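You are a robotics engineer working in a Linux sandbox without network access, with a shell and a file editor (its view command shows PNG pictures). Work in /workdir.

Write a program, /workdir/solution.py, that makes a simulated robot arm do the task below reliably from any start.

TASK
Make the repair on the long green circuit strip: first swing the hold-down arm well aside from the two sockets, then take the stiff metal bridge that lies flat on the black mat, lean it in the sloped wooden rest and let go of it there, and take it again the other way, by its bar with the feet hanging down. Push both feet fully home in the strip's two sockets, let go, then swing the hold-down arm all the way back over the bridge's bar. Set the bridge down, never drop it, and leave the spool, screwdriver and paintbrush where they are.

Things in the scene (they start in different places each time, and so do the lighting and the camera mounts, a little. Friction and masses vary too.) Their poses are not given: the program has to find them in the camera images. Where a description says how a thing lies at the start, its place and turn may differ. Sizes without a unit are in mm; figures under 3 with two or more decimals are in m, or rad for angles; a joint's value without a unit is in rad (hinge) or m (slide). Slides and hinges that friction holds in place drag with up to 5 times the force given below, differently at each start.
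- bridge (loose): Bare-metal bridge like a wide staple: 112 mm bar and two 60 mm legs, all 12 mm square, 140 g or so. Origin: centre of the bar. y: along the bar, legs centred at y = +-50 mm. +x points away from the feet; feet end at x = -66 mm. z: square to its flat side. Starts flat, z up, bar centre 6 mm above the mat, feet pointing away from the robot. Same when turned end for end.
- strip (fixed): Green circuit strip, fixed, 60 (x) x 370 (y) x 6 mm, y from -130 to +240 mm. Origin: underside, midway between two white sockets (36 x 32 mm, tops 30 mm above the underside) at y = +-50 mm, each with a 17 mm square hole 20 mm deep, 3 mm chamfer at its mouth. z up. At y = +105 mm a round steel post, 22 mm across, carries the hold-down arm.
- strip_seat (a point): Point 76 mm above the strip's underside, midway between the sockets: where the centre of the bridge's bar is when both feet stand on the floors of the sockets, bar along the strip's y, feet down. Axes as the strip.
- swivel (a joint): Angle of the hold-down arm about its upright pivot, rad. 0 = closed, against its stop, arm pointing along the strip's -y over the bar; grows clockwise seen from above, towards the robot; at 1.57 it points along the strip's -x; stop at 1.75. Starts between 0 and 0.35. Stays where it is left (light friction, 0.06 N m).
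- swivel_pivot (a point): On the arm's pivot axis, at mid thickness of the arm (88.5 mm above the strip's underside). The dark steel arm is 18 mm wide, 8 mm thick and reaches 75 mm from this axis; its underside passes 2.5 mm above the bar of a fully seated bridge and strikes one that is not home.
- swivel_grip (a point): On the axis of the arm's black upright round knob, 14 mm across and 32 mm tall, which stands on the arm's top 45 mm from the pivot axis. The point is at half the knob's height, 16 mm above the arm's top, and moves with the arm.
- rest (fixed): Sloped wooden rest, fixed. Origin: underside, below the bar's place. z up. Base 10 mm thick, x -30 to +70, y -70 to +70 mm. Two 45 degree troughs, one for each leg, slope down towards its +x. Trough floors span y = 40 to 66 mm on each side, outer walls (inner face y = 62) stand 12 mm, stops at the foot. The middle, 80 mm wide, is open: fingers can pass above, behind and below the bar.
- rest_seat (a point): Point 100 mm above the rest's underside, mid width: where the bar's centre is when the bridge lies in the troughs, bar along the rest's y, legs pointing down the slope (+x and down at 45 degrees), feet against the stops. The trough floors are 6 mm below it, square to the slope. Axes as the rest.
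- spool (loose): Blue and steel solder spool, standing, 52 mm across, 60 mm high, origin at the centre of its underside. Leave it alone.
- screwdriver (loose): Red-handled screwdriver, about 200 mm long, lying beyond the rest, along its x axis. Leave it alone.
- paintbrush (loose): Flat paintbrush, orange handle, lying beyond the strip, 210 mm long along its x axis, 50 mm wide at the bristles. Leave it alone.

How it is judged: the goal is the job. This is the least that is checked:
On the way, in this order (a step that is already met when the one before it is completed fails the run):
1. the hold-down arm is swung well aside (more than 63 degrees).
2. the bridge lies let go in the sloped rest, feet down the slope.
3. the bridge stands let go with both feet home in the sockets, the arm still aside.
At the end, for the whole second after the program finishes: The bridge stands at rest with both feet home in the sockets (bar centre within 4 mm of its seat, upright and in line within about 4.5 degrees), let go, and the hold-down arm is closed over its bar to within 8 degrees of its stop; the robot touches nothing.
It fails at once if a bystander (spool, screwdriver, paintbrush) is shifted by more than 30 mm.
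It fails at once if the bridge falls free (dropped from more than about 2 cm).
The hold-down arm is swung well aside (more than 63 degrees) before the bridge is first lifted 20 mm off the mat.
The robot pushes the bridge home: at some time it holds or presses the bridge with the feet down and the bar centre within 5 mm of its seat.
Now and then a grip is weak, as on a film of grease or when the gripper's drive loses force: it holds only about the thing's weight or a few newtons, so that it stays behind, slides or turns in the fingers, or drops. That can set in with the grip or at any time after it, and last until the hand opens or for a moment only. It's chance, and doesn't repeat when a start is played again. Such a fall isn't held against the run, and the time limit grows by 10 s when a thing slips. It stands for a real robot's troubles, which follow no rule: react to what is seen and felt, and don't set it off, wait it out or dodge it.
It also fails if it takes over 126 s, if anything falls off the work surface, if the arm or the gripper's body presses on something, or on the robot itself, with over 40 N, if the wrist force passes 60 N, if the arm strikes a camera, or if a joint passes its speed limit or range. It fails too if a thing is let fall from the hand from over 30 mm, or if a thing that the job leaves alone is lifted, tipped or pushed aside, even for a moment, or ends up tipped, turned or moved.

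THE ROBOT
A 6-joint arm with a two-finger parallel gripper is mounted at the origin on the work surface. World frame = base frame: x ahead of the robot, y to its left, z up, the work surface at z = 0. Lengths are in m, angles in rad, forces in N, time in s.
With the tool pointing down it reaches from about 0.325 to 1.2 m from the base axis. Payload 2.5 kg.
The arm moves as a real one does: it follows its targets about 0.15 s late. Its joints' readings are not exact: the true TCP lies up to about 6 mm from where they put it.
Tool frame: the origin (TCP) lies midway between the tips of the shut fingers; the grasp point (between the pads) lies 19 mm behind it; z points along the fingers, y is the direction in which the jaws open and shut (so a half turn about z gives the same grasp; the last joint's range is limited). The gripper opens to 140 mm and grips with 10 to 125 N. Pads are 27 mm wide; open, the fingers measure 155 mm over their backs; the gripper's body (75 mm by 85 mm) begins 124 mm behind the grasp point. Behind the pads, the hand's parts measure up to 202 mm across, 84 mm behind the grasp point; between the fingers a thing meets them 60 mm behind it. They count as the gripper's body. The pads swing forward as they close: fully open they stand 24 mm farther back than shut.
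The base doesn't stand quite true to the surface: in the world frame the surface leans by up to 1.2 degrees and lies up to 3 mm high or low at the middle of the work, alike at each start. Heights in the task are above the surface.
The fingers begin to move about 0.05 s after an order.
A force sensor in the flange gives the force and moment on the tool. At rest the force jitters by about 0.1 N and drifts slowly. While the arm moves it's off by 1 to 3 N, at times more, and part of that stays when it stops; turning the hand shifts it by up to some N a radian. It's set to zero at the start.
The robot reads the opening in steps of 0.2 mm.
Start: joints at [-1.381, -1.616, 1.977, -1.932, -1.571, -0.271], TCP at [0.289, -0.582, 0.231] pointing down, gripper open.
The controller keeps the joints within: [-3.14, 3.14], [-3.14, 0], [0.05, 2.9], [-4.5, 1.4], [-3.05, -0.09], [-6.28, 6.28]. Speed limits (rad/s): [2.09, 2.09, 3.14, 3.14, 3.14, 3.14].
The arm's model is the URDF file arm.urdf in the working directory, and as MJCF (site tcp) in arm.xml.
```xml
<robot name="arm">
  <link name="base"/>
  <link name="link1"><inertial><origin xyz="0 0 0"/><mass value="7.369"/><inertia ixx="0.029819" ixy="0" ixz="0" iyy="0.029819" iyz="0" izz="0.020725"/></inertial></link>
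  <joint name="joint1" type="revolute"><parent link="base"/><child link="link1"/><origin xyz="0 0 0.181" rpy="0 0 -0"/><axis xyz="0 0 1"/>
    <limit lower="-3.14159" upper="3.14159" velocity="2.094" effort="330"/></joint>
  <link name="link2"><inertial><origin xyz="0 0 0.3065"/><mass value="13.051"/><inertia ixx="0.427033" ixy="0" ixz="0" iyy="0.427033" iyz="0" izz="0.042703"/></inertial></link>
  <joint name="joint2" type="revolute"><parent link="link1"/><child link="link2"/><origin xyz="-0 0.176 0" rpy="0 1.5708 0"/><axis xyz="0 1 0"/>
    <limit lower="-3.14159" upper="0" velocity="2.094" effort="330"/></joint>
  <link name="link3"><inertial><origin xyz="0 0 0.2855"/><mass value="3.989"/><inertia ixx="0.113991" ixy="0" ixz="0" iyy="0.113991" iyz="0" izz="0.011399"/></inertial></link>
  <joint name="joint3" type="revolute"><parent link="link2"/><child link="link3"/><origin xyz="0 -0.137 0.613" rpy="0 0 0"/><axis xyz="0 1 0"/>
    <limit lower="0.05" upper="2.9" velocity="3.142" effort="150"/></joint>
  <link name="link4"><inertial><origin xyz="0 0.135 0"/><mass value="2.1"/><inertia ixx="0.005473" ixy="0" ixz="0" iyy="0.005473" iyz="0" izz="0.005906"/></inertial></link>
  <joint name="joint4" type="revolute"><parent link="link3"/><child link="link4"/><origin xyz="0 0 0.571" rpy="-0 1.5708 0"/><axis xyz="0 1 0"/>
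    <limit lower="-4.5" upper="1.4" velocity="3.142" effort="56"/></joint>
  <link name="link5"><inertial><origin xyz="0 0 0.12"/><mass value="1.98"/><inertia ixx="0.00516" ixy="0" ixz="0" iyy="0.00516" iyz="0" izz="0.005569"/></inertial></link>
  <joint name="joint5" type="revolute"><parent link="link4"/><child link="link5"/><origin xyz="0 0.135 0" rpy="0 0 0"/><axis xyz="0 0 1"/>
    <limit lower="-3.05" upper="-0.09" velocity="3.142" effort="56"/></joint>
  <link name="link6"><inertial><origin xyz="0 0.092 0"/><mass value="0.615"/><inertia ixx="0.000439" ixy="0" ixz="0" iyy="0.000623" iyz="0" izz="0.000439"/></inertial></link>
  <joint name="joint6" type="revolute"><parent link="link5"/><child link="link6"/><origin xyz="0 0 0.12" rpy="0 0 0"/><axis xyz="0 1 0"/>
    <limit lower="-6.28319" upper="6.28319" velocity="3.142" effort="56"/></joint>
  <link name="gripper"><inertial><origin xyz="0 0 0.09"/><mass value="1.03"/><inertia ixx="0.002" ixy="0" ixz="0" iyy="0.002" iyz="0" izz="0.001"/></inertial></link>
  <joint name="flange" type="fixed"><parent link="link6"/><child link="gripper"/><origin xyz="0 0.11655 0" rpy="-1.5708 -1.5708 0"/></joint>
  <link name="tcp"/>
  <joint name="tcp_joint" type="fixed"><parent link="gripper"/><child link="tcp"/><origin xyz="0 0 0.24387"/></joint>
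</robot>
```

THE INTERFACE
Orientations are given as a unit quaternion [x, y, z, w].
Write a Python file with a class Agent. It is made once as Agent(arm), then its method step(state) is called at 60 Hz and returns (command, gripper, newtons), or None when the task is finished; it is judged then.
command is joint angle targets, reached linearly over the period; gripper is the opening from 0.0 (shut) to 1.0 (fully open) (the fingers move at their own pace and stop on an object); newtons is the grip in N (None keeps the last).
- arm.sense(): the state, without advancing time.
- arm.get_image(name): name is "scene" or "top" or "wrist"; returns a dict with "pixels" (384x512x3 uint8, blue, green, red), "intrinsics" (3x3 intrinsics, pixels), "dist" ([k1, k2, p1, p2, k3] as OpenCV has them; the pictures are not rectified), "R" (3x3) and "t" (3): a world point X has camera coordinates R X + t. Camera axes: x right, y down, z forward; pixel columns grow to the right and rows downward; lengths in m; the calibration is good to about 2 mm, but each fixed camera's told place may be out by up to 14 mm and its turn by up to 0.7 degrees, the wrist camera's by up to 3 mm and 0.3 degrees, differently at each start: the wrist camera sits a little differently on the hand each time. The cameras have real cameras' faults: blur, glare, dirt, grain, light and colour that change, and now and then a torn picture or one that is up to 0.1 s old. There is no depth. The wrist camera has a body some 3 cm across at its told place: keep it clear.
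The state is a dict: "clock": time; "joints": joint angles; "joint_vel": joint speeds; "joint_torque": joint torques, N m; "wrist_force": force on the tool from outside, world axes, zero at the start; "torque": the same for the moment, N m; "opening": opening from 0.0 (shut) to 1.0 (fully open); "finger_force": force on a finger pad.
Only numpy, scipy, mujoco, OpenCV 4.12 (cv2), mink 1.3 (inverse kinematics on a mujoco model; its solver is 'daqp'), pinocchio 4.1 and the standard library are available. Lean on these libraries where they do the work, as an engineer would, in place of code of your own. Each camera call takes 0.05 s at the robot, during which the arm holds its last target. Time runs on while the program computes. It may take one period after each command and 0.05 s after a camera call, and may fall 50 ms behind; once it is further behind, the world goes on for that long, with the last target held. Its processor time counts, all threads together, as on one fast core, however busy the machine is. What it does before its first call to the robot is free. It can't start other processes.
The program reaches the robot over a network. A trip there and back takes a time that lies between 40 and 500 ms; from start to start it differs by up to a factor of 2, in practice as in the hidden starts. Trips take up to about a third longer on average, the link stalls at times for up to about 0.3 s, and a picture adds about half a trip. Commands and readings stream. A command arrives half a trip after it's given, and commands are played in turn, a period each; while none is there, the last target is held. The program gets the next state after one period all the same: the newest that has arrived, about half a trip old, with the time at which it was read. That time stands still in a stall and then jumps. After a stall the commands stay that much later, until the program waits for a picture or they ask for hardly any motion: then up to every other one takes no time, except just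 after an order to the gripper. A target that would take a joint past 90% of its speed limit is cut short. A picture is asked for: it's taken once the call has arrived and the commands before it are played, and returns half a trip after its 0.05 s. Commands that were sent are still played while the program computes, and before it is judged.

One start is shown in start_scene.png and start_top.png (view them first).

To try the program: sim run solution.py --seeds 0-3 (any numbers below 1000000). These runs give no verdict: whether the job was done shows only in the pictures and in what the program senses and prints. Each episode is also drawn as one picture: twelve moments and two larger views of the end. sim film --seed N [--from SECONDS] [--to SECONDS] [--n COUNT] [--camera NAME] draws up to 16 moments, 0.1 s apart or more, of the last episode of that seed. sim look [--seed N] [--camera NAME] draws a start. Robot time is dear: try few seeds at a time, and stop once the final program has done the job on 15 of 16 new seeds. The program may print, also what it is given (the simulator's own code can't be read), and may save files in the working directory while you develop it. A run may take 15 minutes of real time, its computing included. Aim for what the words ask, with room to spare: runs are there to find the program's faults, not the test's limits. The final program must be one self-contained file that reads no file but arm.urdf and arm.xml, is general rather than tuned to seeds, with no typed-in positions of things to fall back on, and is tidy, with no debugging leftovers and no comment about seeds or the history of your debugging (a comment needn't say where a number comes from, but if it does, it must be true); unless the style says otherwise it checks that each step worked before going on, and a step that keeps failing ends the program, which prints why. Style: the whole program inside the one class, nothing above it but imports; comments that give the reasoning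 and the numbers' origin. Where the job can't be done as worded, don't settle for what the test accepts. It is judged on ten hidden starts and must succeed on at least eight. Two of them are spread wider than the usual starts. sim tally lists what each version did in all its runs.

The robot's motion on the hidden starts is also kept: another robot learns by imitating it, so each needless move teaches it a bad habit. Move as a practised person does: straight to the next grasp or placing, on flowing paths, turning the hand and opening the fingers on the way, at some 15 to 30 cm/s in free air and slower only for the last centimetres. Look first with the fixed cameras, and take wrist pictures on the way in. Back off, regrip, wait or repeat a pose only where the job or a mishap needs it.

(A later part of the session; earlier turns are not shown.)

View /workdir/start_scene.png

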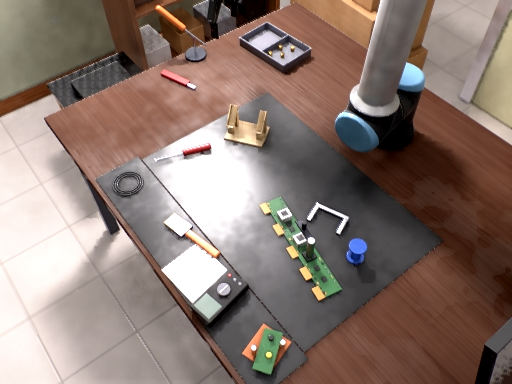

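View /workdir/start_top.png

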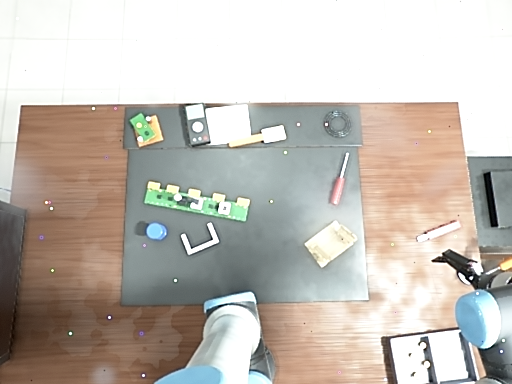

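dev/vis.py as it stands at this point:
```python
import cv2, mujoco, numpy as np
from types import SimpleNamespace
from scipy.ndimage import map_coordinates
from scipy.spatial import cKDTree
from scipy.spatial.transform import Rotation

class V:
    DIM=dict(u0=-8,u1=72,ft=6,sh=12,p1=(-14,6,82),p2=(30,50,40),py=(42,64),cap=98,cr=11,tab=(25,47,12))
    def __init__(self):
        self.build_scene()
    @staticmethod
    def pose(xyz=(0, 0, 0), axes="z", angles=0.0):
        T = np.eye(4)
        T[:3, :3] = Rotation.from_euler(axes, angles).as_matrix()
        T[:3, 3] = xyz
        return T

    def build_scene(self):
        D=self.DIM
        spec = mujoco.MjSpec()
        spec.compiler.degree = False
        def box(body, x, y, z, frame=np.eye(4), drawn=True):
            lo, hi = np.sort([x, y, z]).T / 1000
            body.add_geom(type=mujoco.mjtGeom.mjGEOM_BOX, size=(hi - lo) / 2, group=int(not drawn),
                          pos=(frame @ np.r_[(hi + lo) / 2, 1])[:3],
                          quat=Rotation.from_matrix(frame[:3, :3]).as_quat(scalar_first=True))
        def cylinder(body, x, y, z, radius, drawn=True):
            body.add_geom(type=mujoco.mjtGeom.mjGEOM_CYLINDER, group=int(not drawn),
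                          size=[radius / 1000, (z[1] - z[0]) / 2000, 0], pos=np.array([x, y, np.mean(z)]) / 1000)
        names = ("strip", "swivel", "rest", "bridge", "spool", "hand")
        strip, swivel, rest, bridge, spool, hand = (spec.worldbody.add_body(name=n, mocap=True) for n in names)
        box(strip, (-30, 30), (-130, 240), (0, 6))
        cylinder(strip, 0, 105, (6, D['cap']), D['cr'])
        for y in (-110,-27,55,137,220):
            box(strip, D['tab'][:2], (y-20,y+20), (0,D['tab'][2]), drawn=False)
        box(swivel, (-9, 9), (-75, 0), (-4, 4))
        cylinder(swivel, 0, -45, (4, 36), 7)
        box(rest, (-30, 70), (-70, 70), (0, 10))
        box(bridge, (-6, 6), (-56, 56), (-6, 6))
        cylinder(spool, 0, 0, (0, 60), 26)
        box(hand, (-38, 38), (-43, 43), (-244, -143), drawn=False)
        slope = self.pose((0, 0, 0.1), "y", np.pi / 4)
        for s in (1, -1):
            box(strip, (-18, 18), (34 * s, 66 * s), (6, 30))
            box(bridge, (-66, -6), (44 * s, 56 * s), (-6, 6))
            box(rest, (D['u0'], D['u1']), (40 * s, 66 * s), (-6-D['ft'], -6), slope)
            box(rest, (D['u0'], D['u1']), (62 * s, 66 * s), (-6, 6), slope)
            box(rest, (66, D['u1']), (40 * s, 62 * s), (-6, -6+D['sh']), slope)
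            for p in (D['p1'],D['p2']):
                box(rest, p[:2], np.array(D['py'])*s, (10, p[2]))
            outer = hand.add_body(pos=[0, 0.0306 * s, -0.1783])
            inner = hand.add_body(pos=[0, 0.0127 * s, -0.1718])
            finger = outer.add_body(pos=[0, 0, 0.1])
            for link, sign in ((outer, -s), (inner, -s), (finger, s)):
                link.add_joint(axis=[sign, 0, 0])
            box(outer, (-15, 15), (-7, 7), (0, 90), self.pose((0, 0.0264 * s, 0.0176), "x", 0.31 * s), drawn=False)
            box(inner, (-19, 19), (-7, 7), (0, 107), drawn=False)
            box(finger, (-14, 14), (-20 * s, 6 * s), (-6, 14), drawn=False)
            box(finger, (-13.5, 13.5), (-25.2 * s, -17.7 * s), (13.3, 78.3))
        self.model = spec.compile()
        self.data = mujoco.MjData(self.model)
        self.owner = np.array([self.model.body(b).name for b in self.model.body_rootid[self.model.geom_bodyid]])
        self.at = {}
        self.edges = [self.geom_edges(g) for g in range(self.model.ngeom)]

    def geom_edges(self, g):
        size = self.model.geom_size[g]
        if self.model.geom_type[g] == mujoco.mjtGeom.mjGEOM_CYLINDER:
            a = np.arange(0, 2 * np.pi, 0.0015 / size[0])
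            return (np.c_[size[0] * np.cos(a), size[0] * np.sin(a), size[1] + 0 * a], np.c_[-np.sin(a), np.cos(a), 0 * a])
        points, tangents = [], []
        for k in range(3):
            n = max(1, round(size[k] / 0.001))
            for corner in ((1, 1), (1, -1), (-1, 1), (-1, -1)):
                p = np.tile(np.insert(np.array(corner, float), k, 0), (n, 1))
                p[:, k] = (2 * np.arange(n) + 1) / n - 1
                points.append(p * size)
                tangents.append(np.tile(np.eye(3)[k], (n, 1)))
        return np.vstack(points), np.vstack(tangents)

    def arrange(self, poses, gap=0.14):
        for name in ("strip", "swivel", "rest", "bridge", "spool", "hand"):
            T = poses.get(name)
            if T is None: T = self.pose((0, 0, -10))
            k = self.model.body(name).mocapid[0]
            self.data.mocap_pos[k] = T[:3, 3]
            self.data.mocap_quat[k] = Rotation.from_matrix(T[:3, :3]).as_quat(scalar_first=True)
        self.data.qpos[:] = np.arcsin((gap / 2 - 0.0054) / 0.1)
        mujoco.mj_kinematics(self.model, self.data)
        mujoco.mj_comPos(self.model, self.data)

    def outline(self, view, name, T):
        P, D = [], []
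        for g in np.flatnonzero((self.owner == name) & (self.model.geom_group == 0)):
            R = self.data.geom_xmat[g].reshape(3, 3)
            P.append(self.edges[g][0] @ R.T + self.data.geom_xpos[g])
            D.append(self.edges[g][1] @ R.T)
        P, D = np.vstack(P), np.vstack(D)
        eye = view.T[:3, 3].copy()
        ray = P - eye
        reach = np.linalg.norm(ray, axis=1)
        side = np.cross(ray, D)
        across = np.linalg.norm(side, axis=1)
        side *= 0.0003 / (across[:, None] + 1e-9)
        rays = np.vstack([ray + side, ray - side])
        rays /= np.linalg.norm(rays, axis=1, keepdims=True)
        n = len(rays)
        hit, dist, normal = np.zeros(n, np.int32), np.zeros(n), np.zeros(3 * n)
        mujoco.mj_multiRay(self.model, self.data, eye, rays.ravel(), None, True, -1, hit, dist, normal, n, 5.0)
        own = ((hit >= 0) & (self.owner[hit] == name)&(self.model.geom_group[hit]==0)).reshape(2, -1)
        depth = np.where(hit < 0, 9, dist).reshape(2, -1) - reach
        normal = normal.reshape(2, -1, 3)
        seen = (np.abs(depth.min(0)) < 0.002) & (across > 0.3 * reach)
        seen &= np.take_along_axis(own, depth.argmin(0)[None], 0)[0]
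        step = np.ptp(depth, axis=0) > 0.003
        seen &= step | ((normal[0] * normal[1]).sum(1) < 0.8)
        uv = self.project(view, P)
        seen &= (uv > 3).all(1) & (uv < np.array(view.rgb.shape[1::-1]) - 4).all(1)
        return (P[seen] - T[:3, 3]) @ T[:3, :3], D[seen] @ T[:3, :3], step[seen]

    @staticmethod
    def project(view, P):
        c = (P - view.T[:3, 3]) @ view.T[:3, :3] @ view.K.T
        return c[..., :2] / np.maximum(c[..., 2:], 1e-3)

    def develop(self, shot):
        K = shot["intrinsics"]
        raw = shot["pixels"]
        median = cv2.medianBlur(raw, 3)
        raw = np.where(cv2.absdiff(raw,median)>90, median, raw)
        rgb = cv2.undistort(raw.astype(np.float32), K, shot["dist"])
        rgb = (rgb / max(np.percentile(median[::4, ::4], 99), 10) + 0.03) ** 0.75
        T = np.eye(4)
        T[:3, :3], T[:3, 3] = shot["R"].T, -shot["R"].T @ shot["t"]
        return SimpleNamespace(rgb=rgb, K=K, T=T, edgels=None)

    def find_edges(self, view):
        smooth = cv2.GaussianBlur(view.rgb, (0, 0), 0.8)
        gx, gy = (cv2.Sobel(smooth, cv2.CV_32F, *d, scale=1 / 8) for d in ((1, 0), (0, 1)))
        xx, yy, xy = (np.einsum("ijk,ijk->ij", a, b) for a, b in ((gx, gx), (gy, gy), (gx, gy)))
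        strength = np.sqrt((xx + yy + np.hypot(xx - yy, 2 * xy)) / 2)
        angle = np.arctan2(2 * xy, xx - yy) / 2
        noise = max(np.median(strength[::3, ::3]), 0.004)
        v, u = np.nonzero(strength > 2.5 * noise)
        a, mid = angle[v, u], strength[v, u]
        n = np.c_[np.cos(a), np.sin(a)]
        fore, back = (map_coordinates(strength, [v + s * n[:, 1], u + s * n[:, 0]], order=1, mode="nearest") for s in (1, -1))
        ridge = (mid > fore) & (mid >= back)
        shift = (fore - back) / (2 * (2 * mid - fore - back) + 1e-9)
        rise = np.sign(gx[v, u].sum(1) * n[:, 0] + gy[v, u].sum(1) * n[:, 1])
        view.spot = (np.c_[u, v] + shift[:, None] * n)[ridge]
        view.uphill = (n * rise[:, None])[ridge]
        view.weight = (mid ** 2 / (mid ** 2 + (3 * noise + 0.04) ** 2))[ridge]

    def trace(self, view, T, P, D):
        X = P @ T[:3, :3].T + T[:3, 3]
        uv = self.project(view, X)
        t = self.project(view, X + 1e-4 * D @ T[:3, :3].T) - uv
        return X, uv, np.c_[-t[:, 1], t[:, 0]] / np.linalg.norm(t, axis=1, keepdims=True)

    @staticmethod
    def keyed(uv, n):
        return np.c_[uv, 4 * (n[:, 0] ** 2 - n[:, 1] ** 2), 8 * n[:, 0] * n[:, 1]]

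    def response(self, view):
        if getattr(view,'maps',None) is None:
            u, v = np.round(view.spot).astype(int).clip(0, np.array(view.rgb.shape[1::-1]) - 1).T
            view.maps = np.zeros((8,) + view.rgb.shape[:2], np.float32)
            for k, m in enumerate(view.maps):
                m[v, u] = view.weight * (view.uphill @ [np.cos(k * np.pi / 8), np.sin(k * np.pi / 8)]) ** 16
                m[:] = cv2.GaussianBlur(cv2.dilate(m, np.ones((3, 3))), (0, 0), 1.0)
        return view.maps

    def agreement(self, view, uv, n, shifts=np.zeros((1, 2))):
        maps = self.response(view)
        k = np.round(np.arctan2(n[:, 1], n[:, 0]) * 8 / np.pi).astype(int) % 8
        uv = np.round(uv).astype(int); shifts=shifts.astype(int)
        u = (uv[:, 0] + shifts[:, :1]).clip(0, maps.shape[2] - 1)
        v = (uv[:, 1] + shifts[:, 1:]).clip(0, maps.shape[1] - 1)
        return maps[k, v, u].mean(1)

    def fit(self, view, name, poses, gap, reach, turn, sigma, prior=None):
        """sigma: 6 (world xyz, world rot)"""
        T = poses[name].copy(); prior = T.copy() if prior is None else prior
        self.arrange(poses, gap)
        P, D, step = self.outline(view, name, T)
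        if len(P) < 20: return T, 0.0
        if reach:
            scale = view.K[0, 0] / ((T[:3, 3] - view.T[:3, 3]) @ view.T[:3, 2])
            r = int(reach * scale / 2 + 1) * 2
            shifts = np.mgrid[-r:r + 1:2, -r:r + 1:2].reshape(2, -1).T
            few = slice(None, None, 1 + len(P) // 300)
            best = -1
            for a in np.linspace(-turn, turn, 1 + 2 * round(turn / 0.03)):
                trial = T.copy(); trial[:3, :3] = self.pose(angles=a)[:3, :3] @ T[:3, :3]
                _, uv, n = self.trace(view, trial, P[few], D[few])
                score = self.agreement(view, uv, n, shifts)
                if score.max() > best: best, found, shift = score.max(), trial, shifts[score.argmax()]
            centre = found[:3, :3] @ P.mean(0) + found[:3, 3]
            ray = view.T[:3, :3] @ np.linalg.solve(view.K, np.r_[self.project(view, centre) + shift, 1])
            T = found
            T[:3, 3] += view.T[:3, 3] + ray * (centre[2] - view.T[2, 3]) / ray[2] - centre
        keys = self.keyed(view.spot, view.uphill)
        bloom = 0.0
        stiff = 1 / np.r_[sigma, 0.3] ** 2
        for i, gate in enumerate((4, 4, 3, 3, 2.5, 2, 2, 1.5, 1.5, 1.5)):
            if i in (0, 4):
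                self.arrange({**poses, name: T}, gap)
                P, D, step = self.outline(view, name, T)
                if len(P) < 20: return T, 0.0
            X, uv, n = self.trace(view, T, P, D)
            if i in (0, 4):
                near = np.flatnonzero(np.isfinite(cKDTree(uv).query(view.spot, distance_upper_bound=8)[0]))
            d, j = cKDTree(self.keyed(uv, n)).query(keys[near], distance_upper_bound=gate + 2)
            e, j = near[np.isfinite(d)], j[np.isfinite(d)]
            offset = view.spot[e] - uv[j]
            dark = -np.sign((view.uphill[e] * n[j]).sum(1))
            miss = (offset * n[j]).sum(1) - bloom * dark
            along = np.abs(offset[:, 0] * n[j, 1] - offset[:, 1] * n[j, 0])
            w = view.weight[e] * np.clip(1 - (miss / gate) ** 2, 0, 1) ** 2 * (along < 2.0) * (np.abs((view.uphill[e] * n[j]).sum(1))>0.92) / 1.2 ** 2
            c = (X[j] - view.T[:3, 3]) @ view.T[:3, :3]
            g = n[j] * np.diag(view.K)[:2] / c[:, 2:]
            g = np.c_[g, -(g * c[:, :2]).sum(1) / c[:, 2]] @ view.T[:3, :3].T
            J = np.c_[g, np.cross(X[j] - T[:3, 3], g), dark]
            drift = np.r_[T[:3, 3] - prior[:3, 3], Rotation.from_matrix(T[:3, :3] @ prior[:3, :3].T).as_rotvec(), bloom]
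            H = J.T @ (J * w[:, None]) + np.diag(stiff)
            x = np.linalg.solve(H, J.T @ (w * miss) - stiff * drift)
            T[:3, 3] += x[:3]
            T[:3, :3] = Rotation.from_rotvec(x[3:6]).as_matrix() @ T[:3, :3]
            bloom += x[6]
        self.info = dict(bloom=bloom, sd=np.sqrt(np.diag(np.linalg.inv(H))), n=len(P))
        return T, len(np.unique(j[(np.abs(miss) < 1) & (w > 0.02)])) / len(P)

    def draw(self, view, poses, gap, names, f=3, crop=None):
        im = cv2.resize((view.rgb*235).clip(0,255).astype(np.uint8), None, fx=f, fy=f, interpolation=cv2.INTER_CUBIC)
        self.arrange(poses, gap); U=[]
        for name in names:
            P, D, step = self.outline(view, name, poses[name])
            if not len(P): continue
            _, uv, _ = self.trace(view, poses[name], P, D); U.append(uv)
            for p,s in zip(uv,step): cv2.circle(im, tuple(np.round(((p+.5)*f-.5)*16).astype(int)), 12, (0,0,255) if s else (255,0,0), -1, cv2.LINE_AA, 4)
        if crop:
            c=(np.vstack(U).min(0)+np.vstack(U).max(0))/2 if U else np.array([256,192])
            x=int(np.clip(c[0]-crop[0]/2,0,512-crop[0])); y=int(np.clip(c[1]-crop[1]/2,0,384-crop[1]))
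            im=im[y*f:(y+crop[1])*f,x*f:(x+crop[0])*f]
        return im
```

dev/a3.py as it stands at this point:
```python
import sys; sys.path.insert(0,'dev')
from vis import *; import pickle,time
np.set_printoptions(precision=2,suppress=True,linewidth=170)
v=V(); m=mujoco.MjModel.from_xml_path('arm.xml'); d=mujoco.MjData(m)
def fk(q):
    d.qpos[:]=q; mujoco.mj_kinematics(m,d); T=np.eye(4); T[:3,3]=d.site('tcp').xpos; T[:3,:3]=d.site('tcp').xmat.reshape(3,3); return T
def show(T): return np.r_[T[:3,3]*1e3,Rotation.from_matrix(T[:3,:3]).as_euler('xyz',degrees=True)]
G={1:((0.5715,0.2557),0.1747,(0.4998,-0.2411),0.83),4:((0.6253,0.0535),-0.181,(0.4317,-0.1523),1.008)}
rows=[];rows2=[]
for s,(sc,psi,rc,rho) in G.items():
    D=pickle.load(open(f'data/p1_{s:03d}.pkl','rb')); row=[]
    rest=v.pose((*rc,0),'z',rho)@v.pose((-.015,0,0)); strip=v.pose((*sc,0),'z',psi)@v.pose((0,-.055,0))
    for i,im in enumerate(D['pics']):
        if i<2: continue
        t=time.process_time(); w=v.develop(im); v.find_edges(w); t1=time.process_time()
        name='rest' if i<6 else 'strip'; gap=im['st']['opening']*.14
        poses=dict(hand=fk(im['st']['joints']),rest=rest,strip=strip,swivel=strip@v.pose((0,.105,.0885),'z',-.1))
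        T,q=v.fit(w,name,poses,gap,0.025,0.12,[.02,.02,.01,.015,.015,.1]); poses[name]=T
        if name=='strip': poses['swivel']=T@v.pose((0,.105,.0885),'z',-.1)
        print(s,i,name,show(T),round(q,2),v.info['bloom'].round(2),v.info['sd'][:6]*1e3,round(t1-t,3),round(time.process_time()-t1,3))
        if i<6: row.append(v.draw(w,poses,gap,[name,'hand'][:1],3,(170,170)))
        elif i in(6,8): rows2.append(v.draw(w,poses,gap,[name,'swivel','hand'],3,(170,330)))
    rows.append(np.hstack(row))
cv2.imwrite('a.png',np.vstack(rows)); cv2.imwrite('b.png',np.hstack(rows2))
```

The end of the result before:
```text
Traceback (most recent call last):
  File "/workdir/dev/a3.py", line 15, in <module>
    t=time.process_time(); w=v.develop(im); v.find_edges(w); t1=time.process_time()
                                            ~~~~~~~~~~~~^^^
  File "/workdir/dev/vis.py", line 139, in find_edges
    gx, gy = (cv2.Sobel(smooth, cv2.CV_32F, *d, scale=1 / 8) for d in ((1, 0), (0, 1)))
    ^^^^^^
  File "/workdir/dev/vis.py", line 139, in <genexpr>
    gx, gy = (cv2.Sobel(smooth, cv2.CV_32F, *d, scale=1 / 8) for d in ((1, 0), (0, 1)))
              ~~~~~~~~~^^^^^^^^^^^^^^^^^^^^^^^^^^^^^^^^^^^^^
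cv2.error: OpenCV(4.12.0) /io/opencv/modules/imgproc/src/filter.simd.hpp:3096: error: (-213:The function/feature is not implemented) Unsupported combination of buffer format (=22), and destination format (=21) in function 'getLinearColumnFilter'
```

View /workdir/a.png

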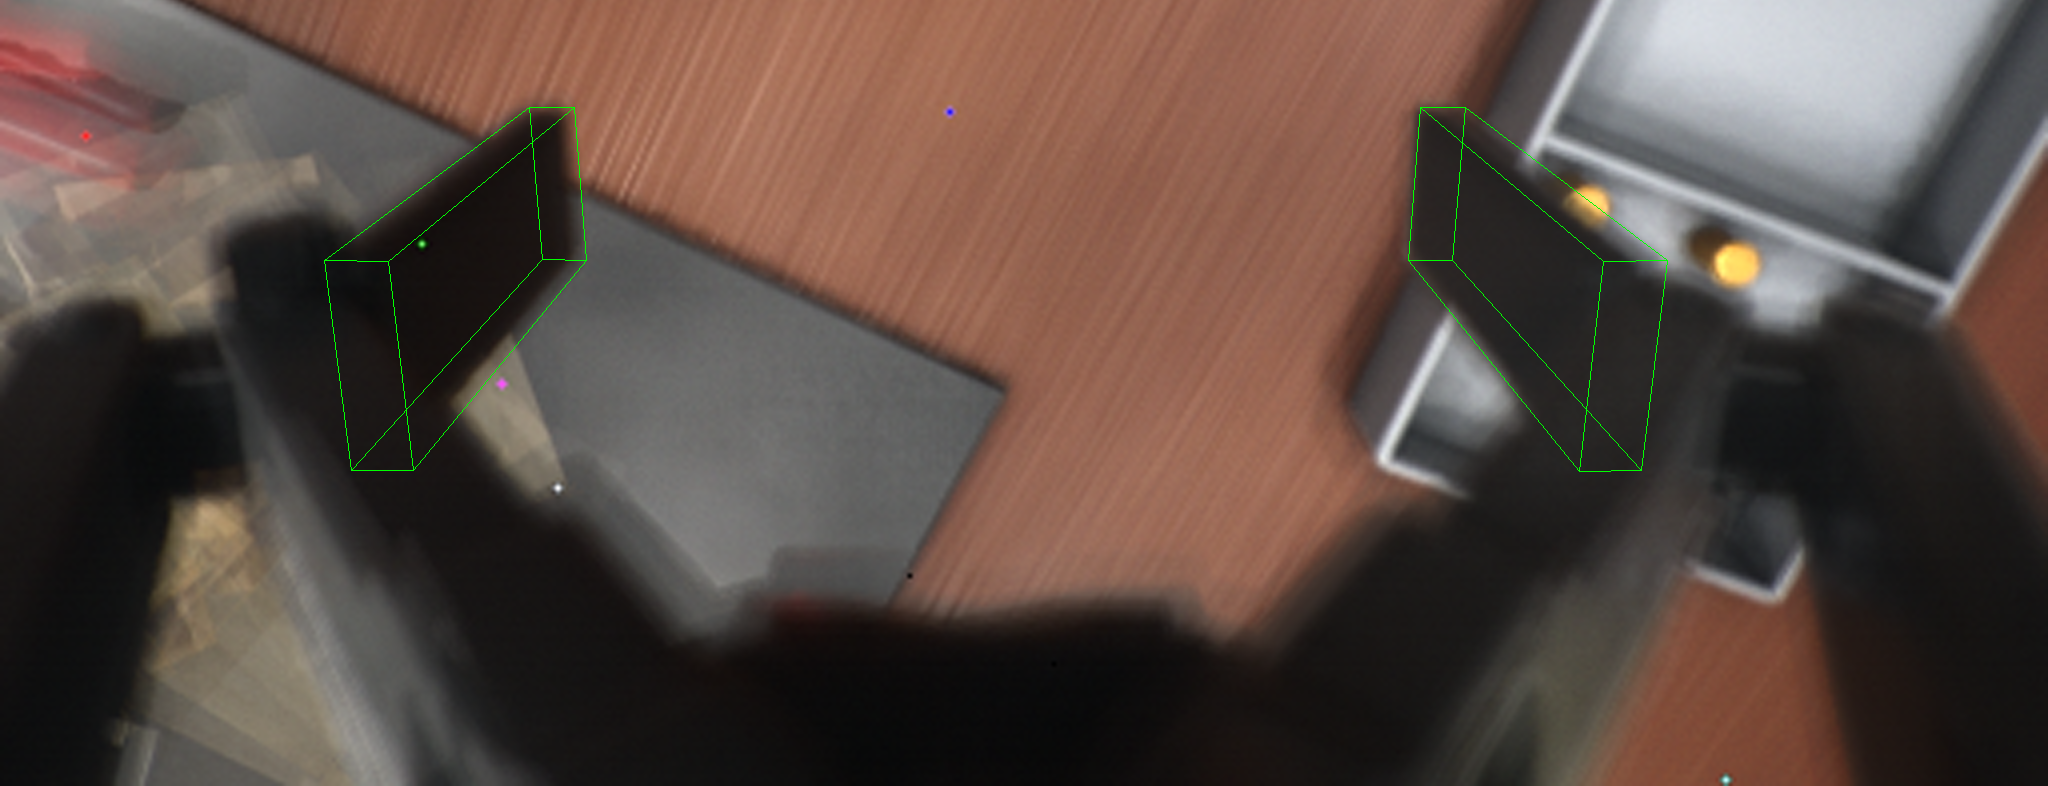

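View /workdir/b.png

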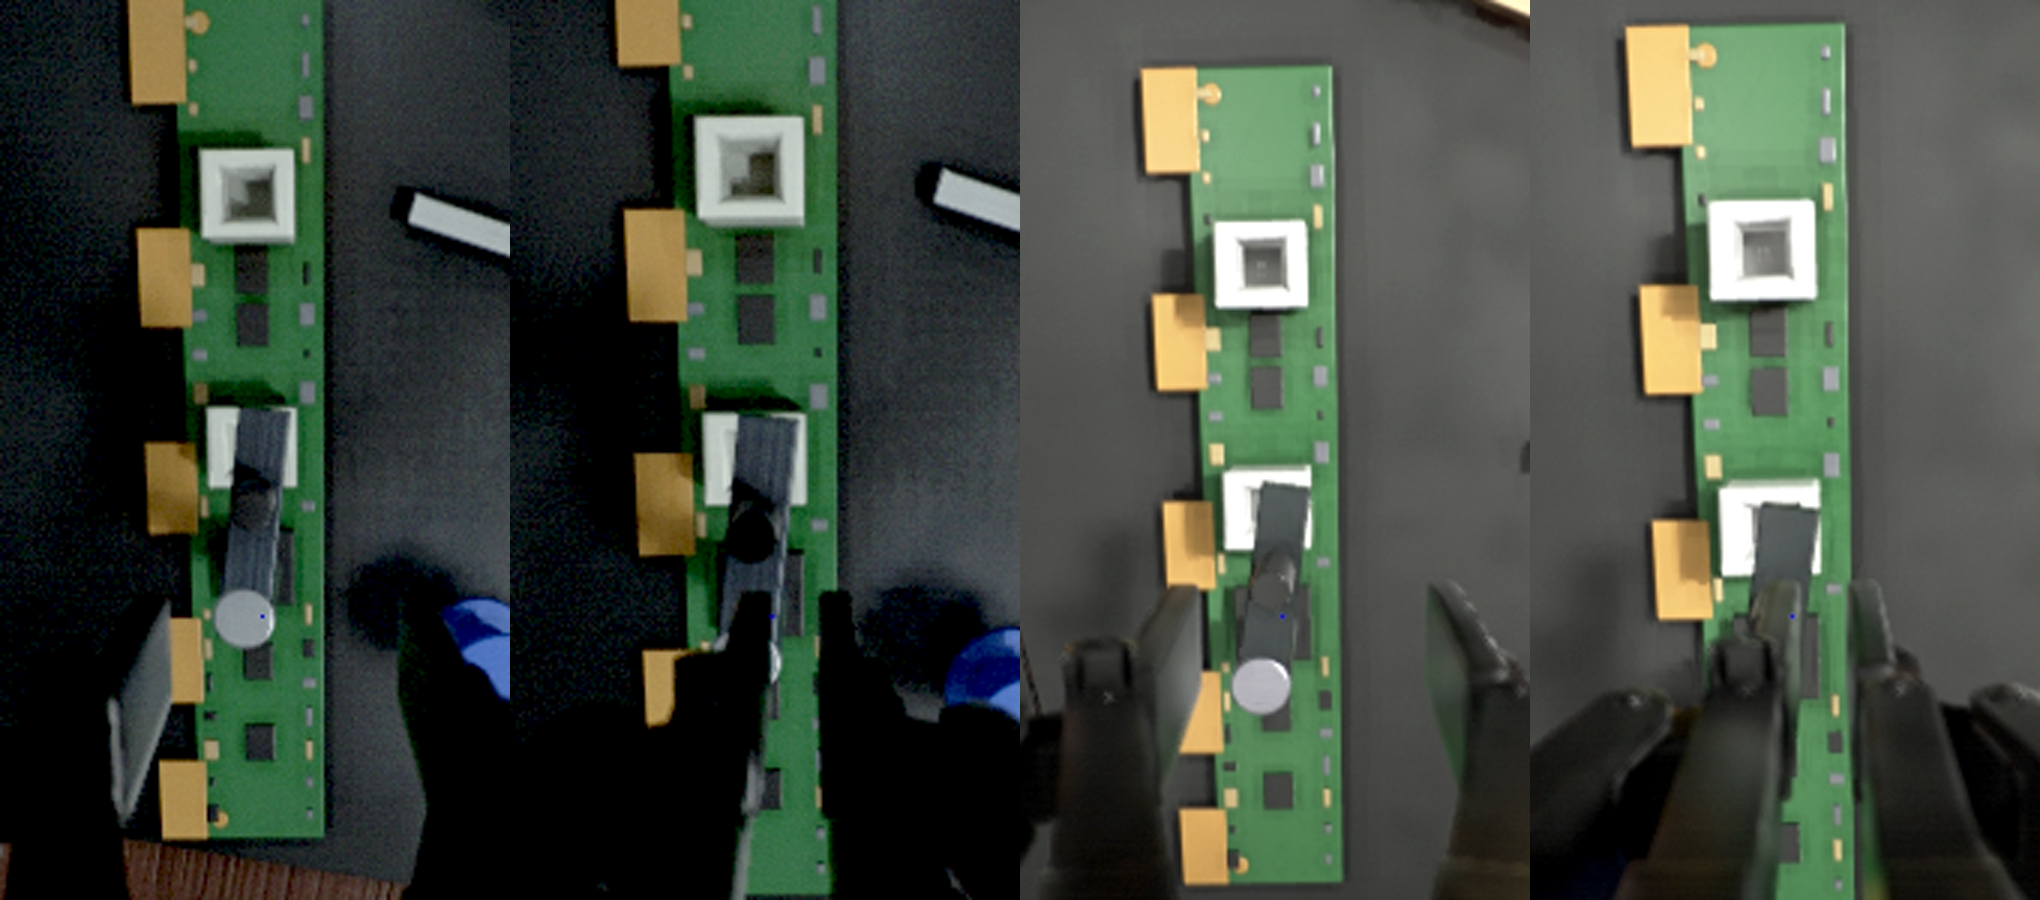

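```bash
cd /workdir; sed -i 's/rgb \/ max(np.percentile(median\[::4, ::4\], 99), 10)/rgb \/ max(float(np.percentile(median[::4, ::4], 99)), 10)/' dev/vis.py; python dev/a3.py
```

```text
1 2 rest [ 495.59 -269.34    5.18    0.63    0.2    50.94] 0.63 0.3 [0.22 0.17 0.26 2.46 2.31 2.24] 0.028 0.05
1 3 rest [ 495.61 -270.38    8.16    0.25    0.35   51.3 ] 0.71 0.14 [0.16 0.16 0.38 2.49 2.37 2.03] 0.017 0.038
1 4 rest [ 504.09 -261.54   -5.97    0.53    0.56   51.42] 0.56 0.16 [0.31 0.37 0.6  2.61 2.65 3.16] 0.02 0.038
1 5 rest [ 497.12 -275.1     8.58    0.23    0.53   51.37] 0.66 0.12 [0.19 0.15 0.38 2.31 2.38 1.88] 0.02 0.036
1 6 strip [604.86 178.45   0.58  -0.45   0.29  10.41] 0.85 0.24 [0.14 0.19 1.16 6.61 3.24 1.18] 0.021 0.032
1 7 strip [604.9  178.41   0.48  -0.49   0.22  10.4 ] 0.85 0.21 [0.14 0.2  1.16 6.61 3.21 1.2 ] 0.021 0.032
1 8 strip [605.04 179.78  -4.01  -0.09   0.2   10.43] 0.81 0.61 [ 0.15  0.32  1.06 10.03  5.24  1.39] 0.018 0.03
1 9 strip [596.09 206.09   7.27  -0.19   0.08  10.41] 0.44 -0.23 [ 2.29  1.56  5.44 14.57 14.97  5.45] 0.019 0.029
4 2 rest [ 429.2  -174.27   -0.87    0.45    0.08   59.06] 0.55 0.26 [0.3  0.29 0.49 3.08 2.81 3.25] 0.021 0.044
4 3 rest [ 432.78 -169.33    6.2     0.4     0.69   59.79] 0.66 0.26 [0.17 0.16 0.53 2.34 2.85 1.92] 0.02 0.041
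4 4 rest [ 433.55 -167.88    5.16    0.29    0.55   59.82] 0.58 0.32 [0.22 0.4  0.56 2.15 2.2  2.34] 0.02 0.04
4 5 rest [ 431.87 -171.9     6.74    0.34    0.59   59.93] 0.56 0.31 [0.2  0.17 0.47 2.68 2.79 2.21] 0.02 0.042
4 6 strip [637.29  -4.96  -3.95  -1.07   0.3   -9.54] 0.9 0.39 [0.13 0.17 0.92 6.51 3.84 1.42] 0.022 0.034
4 7 strip [637.26  -4.82  -3.11  -0.94   0.25  -9.57] 0.89 0.37 [0.13 0.18 0.99 6.65 3.85 1.45] 0.024 0.034
4 8 strip [637.54  -5.46  -5.05  -0.89   0.3   -9.56] 0.87 0.68 [0.13 0.18 0.97 5.62 6.04 1.51] 0.021 0.033
4 9 strip [628.68  -9.01  13.13   0.08   0.12  -9.37] 0.89 -0.89 [ 3.25  3.74  7.28 14.91 14.78  5.53] 0.024 0.031
```

View /workdir/a.png

View /workdir/b.png

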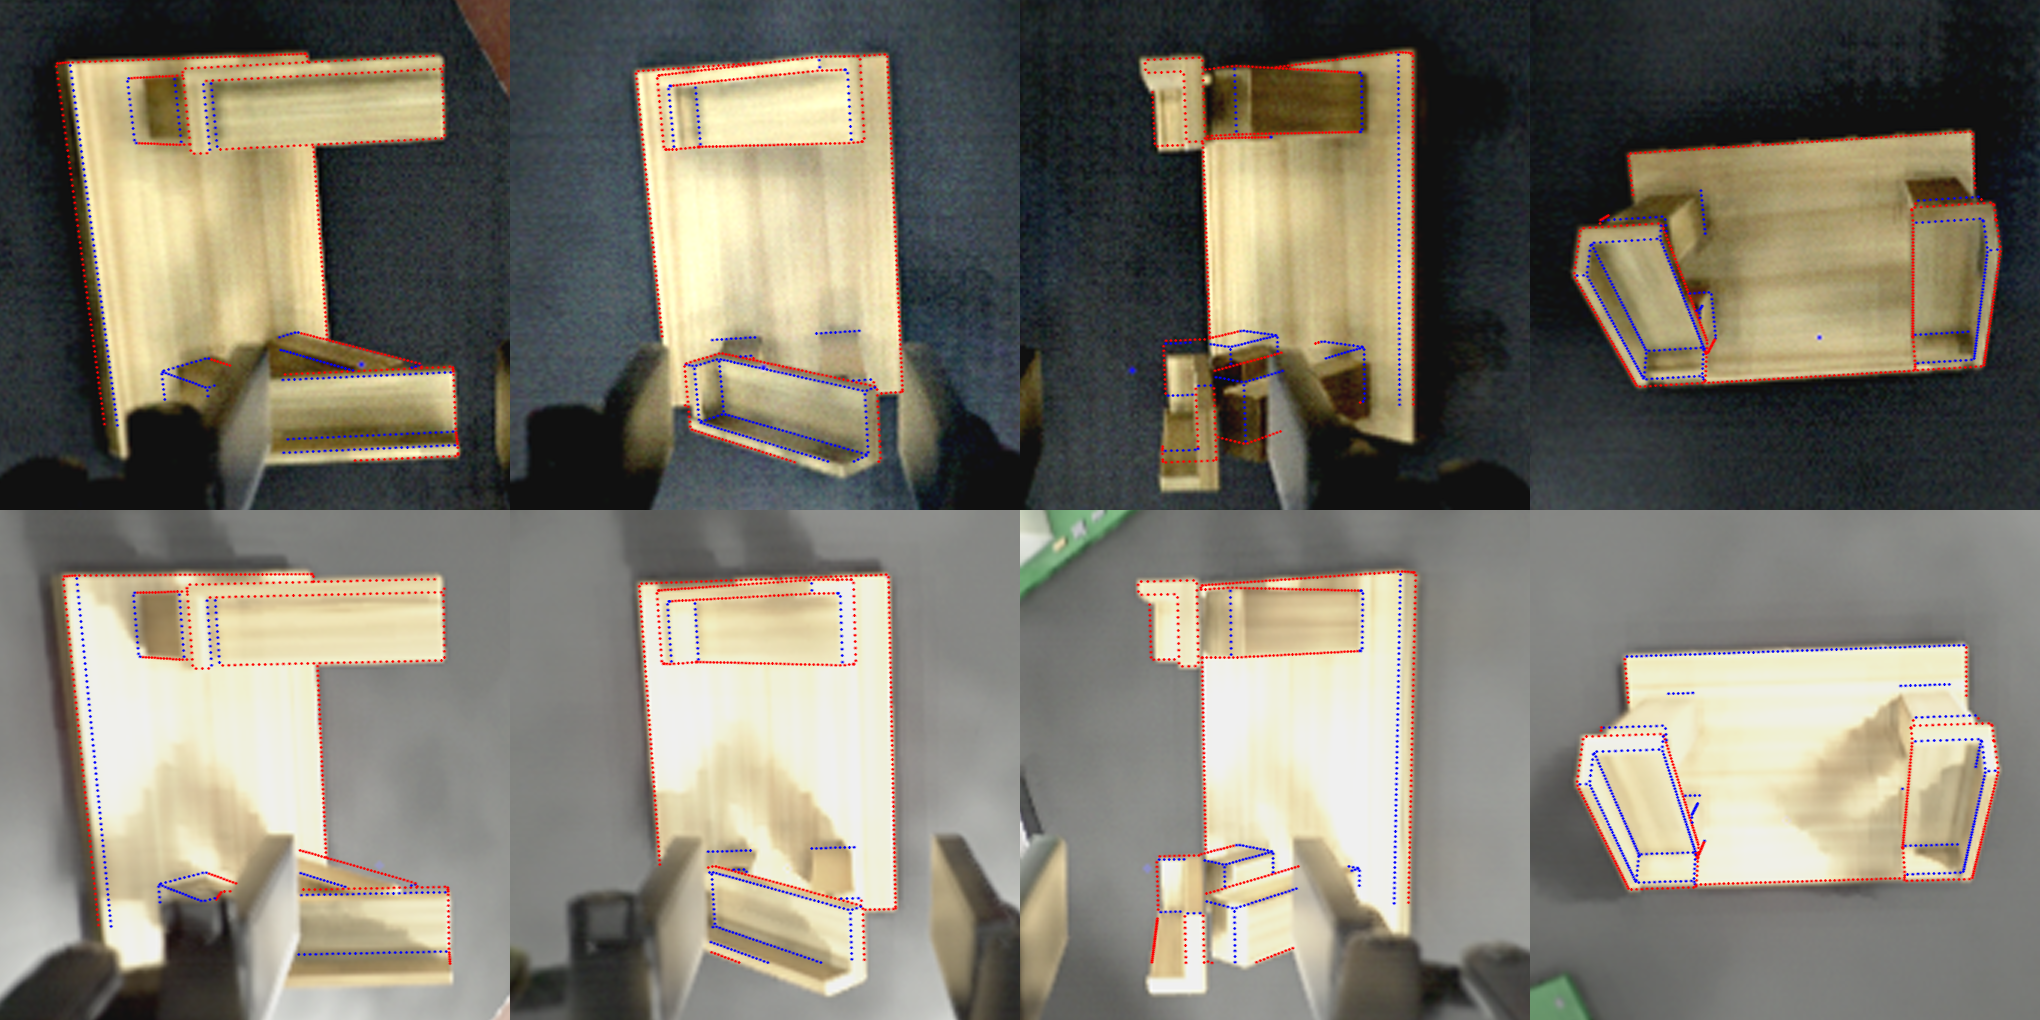

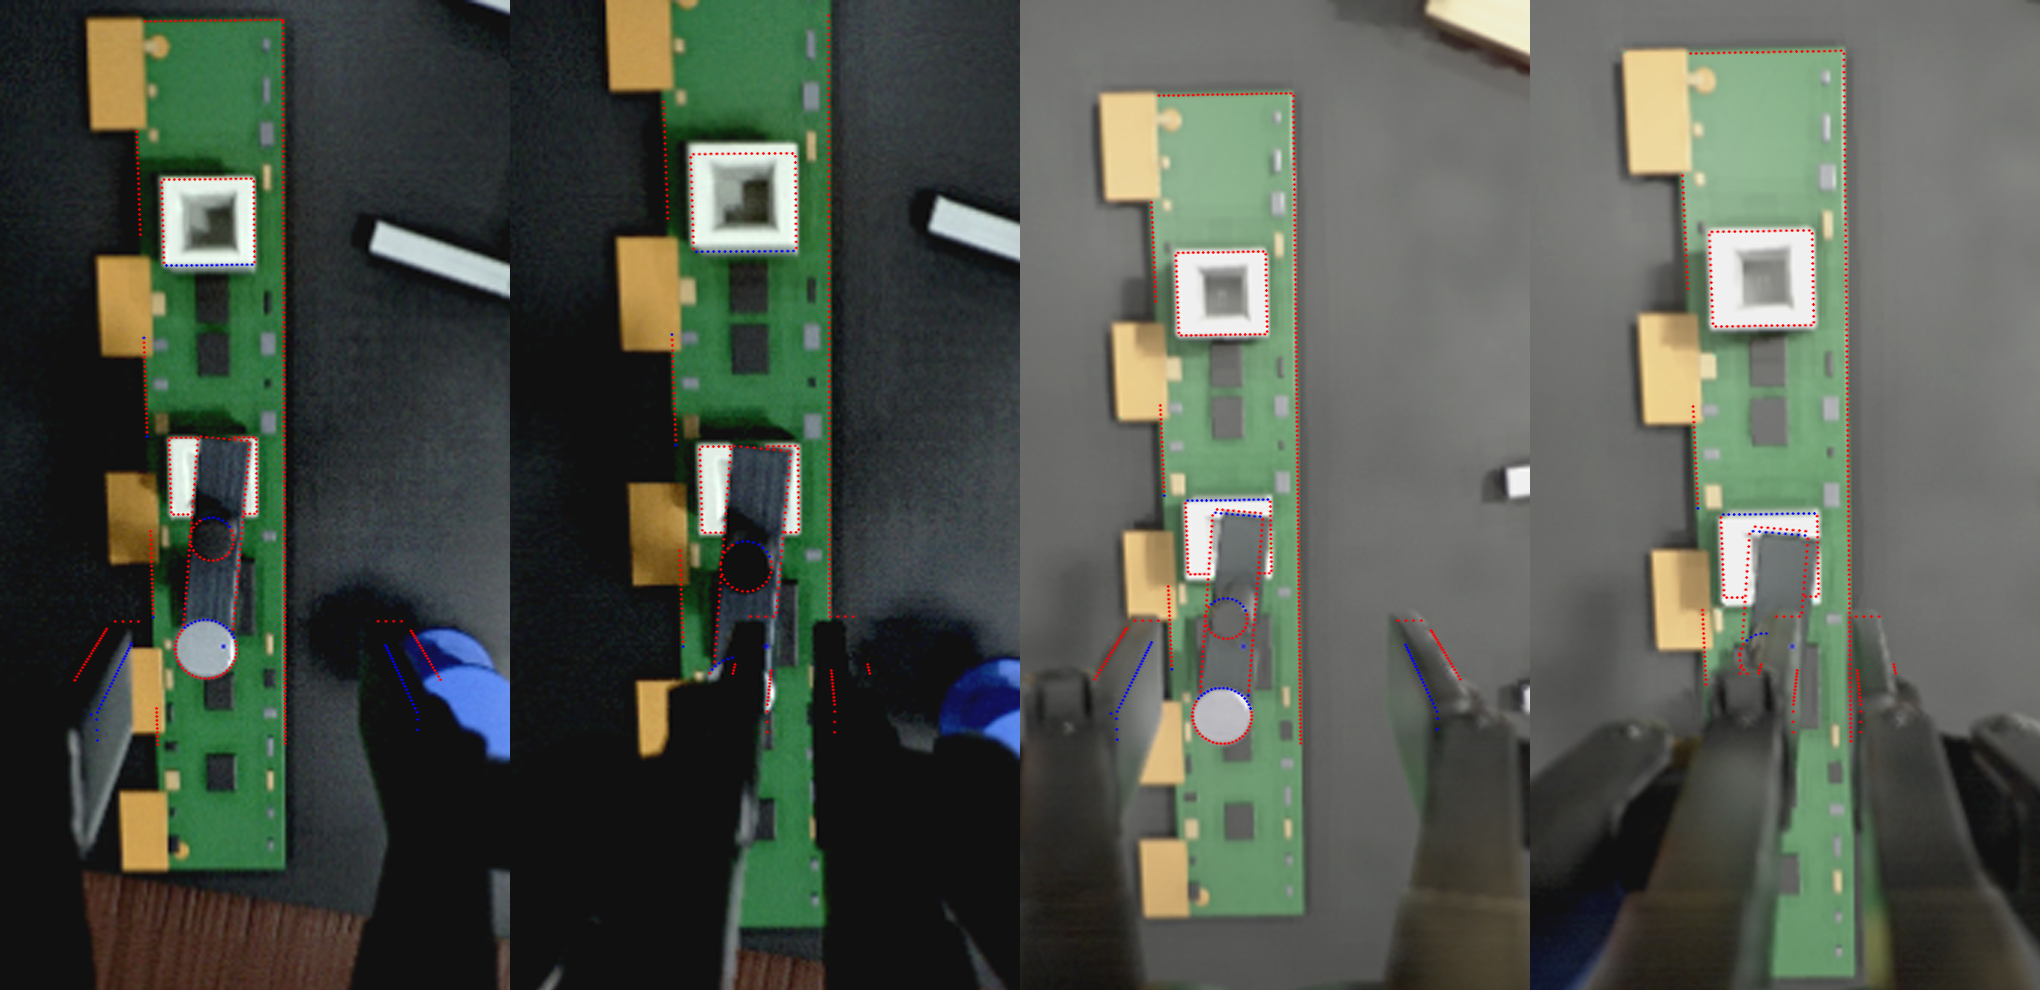

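```bash
cd /workdir; python - <<'E'
s=open('dev/vis.py').read()
s=s.replace("box(hand, (-38, 38), (-43, 43), (-244, -143), drawn=False)","box(hand, (-38, 38), (-43, 43), (-244, -178), drawn=False)\n        box(hand, (-12, 12), (-43, 43), (-178, -143), drawn=False)")
a=s.index("        if reach:\n"); b=s.index("        keys = self.keyed(view.spot")
s=s[:a]+'''        if reach:
            T = self.scan(view, T, P, D, reach, 2, np.linspace(-turn, turn, 1 + 2 * round(turn / 0.04)), [0])
            T = self.scan(view, T, P, D, 0.003, 1, [-0.02, 0, 0.02] if turn else [0], np.linspace(-1.5, 1.5, 7) * sigma[2])
'''+s[b:]
s=s.replace("    def fit(self",'''    def scan(self, view, T, P, D, reach, stride, turns, lifts):
        eye, few = view.T[:3, 3], slice(None, None, 1 + len(P) // 300)
        middle = T[:3, :3] @ P.mean(0) + T[:3, 3]
        r = int(reach * view.K[0, 0] / ((middle - eye) @ view.T[:3, 2]) / stride + 1)
        shifts = np.mgrid[-r:r + 1, -r:r + 1].reshape(2, -1).T * stride
        found = []
        for turn in turns:
            for lift in lifts:
                centre = middle + (middle - eye) * lift / (middle - eye)[2]
                trial = self.pose(centre, "z", turn) @ self.pose(-middle) @ T
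                score = self.agreement(view, *self.trace(view, trial, P[few], D[few])[1:], shifts)
                found.append((score.max(), shifts[score.argmax()], centre, trial))
        _, shift, centre, T = max(found, key=lambda f: f[0])
        ray = view.T[:3, :3] @ np.linalg.solve(view.K, np.r_[self.project(view, centre) + shift, 1])
        return self.pose(eye + ray * (centre - eye)[2] / ray[2] - centre) @ T

    def fit(self''')
s=s.replace("p1=(-14,6,82),p2=(30,50,40),py=(42,64)","p1=(-14,2,82),p2=(28,44,42),py=(44,64)")
s=s.replace("(-110,-27,55,137,220)","(-110,-24,55,137,220)")
open('dev/vis.py','w').write(s)
E
python dev/a3.py; cat > dev/a4.py <<'E'
exec(open('dev/a3.py').read().split('rows=[]')[0])
W=[]
for s,(sc,psi,rc,rho) in G.items():
    D=pickle.load(open(f'data/p1_{s:03d}.pkl','rb'))
    rest=v.pose((*rc,0),'z',rho)@v.pose((-.015,0,0)); strip=v.pose((*sc,0),'z',psi)@v.pose((0,-.055,0))
    for i,im in enumerate(D['pics']):
        if i<2 or i==9: continue
        w=v.develop(im); v.find_edges(w)
        W.append((w,'rest' if i<6 else 'strip',dict(hand=fk(im['st']['joints']),rest=rest,strip=strip,swivel=strip@v.pose((0,.105,.0885),'z',-.1)),im['st']['opening']*.14))
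def ev(which):
    v.build_scene(); out=[]
    for w,name,poses,gap in W:
        if name!=which: continue
        T,q=v.fit(w,name,poses,gap,0.03,0.12,[.02,.02,.008,.015,.015,.1]); 
        v.arrange({**poses,name:T},gap); P,D,_=v.outline(w,name,T); out.append((v.agreement(w,*v.trace(w,T,P,D)[1:])[0],q,T[2,3]*1e3))
    return np.array(out)
for which,k,vals in (('strip','cap',range(92,108,2)),('strip','cr',(10,11,12,13)),('rest','u0',range(-12,-3,2)),('rest','u1',range(69,76,1)),('rest','ft',range(4,10,1)),('rest','sh',range(8,17,2))):
    o=V.DIM[k]
    for x in vals: V.DIM[k]=x; r=ev(which); print(k,x,(r[:,:2].mean(0)*100).round(1),r[:,2])
    V.DIM[k]=o
E
python dev/a4.py
```

```text
1 2 rest [ 495.87 -269.47    5.28    0.47    0.17   51.21] 0.67 0.26 [0.22 0.17 0.26 2.53 2.36 2.28] 0.028 0.045
1 3 rest [ 495.54 -270.32    8.1     0.31    0.36   51.29] 0.72 0.16 [0.17 0.16 0.36 2.48 2.37 2.03] 0.019 0.042
1 4 rest [ 499.34 -263.98    0.12    1.82   -0.77   52.53] 0.53 -0.96 [0.24 0.33 0.47 2.7  2.66 2.77] 0.023 0.047
1 5 rest [ 497.06 -275.02    8.51    0.31    0.54   51.42] 0.66 0.15 [0.19 0.15 0.38 2.31 2.39 1.88] 0.02 0.042
1 6 strip [604.68 178.54   3.56   0.45   0.22  10.4 ] 0.84 0.02 [0.11 0.13 0.46 2.08 2.86 0.88] 0.022 0.04
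1 7 strip [604.68 178.56   3.95   0.54   0.17  10.4 ] 0.84 -0.03 [0.11 0.13 0.45 2.04 2.82 0.88] 0.023 0.039
1 8 strip [604.9  178.53   3.56   0.38   0.16  10.48] 0.77 0.19 [0.12 0.15 0.74 3.67 4.94 1.33] 0.02 0.036
1 9 strip [603.62 174.05   4.92  -0.27  -1.07  10.43] 0.58 -0.05 [0.31 0.18 0.6  2.78 2.98 1.44] 0.022 0.037
4 2 rest [ 431.25 -172.53    3.75   -0.43    0.25   59.32] 0.59 -0.27 [0.24 0.21 0.33 2.87 2.84 2.72] 0.024 0.047
4 3 rest [ 432.73 -169.28    5.96    0.45    0.68   59.8 ] 0.7 0.3 [0.17 0.15 0.47 2.16 2.69 1.81] 0.021 0.045
4 4 rest [ 433.49 -167.98    5.35    0.16    0.52   59.65] 0.56 0.3 [0.17 0.31 0.41 2.09 2.07 2.33] 0.021 0.047
4 5 rest [ 431.86 -171.88    6.72    0.36    0.59   59.93] 0.57 0.31 [0.2  0.16 0.47 2.67 2.76 2.22] 0.022 0.049
4 6 strip [637.16  -4.64  -0.04   0.32   0.17  -9.52] 0.86 0.19 [0.11 0.13 0.47 2.19 3.22 0.89] 0.019 0.042
4 7 strip [637.12  -4.62   0.12   0.27   0.21  -9.54] 0.87 0.19 [0.11 0.13 0.47 2.16 3.23 0.89] 0.023 0.04
4 8 strip [637.47  -4.85  -0.59   0.28   0.21  -9.6 ] 0.9 0.45 [0.11 0.13 0.55 2.62 5.88 0.81] 0.02 0.04
4 9 strip [637.36  -5.75  -0.79  -0.94  -0.96  -9.29] 0.55 0.25 [0.37 0.38 0.94 6.43 4.44 3.18] 0.022 0.042
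cap 92 [64.8 85.4] [ 4.4   4.64  4.08  1.82  1.66 -0.59]
cap 94 [64.7 86.1] [ 4.17  4.42  3.88  0.94  0.95 -0.59]
cap 96 [64.5 85.7] [ 3.86  4.2   3.78  0.34  0.48 -0.59]
cap 98 [64.1 84.4] [ 3.55  3.94  3.53 -0.04  0.12 -0.59]
cap 100 [64.  83.3] [ 3.29  3.63  3.28 -0.33 -0.15 -0.59]
cap 102 [63.2 82.8] [ 3.05  3.34  3.04 -0.73 -0.53 -0.59]
cap 104 [62.6 81.7] [ 2.75  3.08  2.88 -1.   -0.52 -0.59]
cap 106 [62.  81.5] [ 2.44  2.78  2.9  -0.59 -0.07 -0.59]
cr 10 [63.9 86.1] [ 3.06  3.24  3.3  -0.77 -0.61 -0.59]
cr 11 [64.1 84.4] [ 3.55  3.94  3.53 -0.04  0.12 -0.59]
cr 12 [63.1 82. ] [ 4.41  4.59  4.29  0.74  0.97 -0.58]
cr 13 [61.6 81. ] [ 4.19  4.87  4.15  0.75  0.81 -0.59]
u0 -12 [50.  60.7] [5.32 8.62 7.36 9.55 4.41 7.09 4.36 9.07]
u0 -10 [51.3 63.2] [3.98 7.2  8.56 7.5  3.66 5.26 4.96 5.66]
u0 -8 [50.6 62.2] [5.28 8.1  9.68 8.5  3.75 5.95 5.35 6.71]
u0 -6 [50.5 62.9] [ 6.1   8.75 10.62  9.44  6.61  6.64  5.47  7.75]
u0 -4 [50.8 61.3] [ 5.32  8.84  6.62 10.3   4.59  7.38  4.97  8.56]
u1 69 [51.4 63.1] [5.27 7.99 9.65 8.48 5.16 6.67 5.3  6.6 ]
u1 70 [50.7 61.9] [5.28 8.01 9.7  8.49 3.76 6.44 5.32 6.64]
u1 71 [51.4 63.7] [5.27 8.05 9.73 8.5  5.13 6.1  5.34 6.68]
u1 72 [50.6 62.2] [5.28 8.1  9.68 8.5  3.75 5.95 5.35 6.71]
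u1 73 [50.5 61.5] [5.27 8.05 9.6  8.5  3.73 6.2  5.33 6.66]
u1 74 [50.2 61.4] [5.28 7.98 9.54 8.47 3.82 6.32 5.31 6.6 ]
u1 75 [50.1 61.8] [5.28 7.97 9.52 8.46 3.76 6.32 5.29 6.6 ]
ft 4 [51.1 62.2] [5.39 8.25 7.18 9.08 5.07 5.82 4.78 7.81]
ft 5 [51.3 63.5] [5.32 8.21 8.92 8.75 5.12 6.08 4.58 7.44]
ft 6 [50.6 62.2] [5.28 8.1  9.68 8.5  3.75 5.95 5.35 6.71]
ft 7 [51.3 63. ] [5.26 7.98 9.98 8.34 5.19 5.91 6.03 6.69]
ft 8 [50.5 61.9] [5.26 8.06 9.5  8.37 5.2  5.82 5.45 6.73]
ft 9 [50.4 62.3] [5.26 8.11 3.35 8.65 5.18 5.66 5.46 6.78]
sh 8 [50.9 62.9] [5.29 8.07 9.78 8.62 5.15 6.32 5.39 6.61]
sh 10 [51.6 64.3] [5.29 7.97 9.69 8.43 5.15 6.66 5.37 6.62]
sh 12 [50.6 62.2] [5.28 8.1  9.68 8.5  3.75 5.95 5.35 6.71]
sh 14 [49.7 61.5] [5.28 7.91 1.46 8.47 3.79 6.69 5.38 6.66]
sh 16 [49.1 61.5] [5.28 8.08 9.75 8.5  3.83 5.97 5.38 6.65]
```

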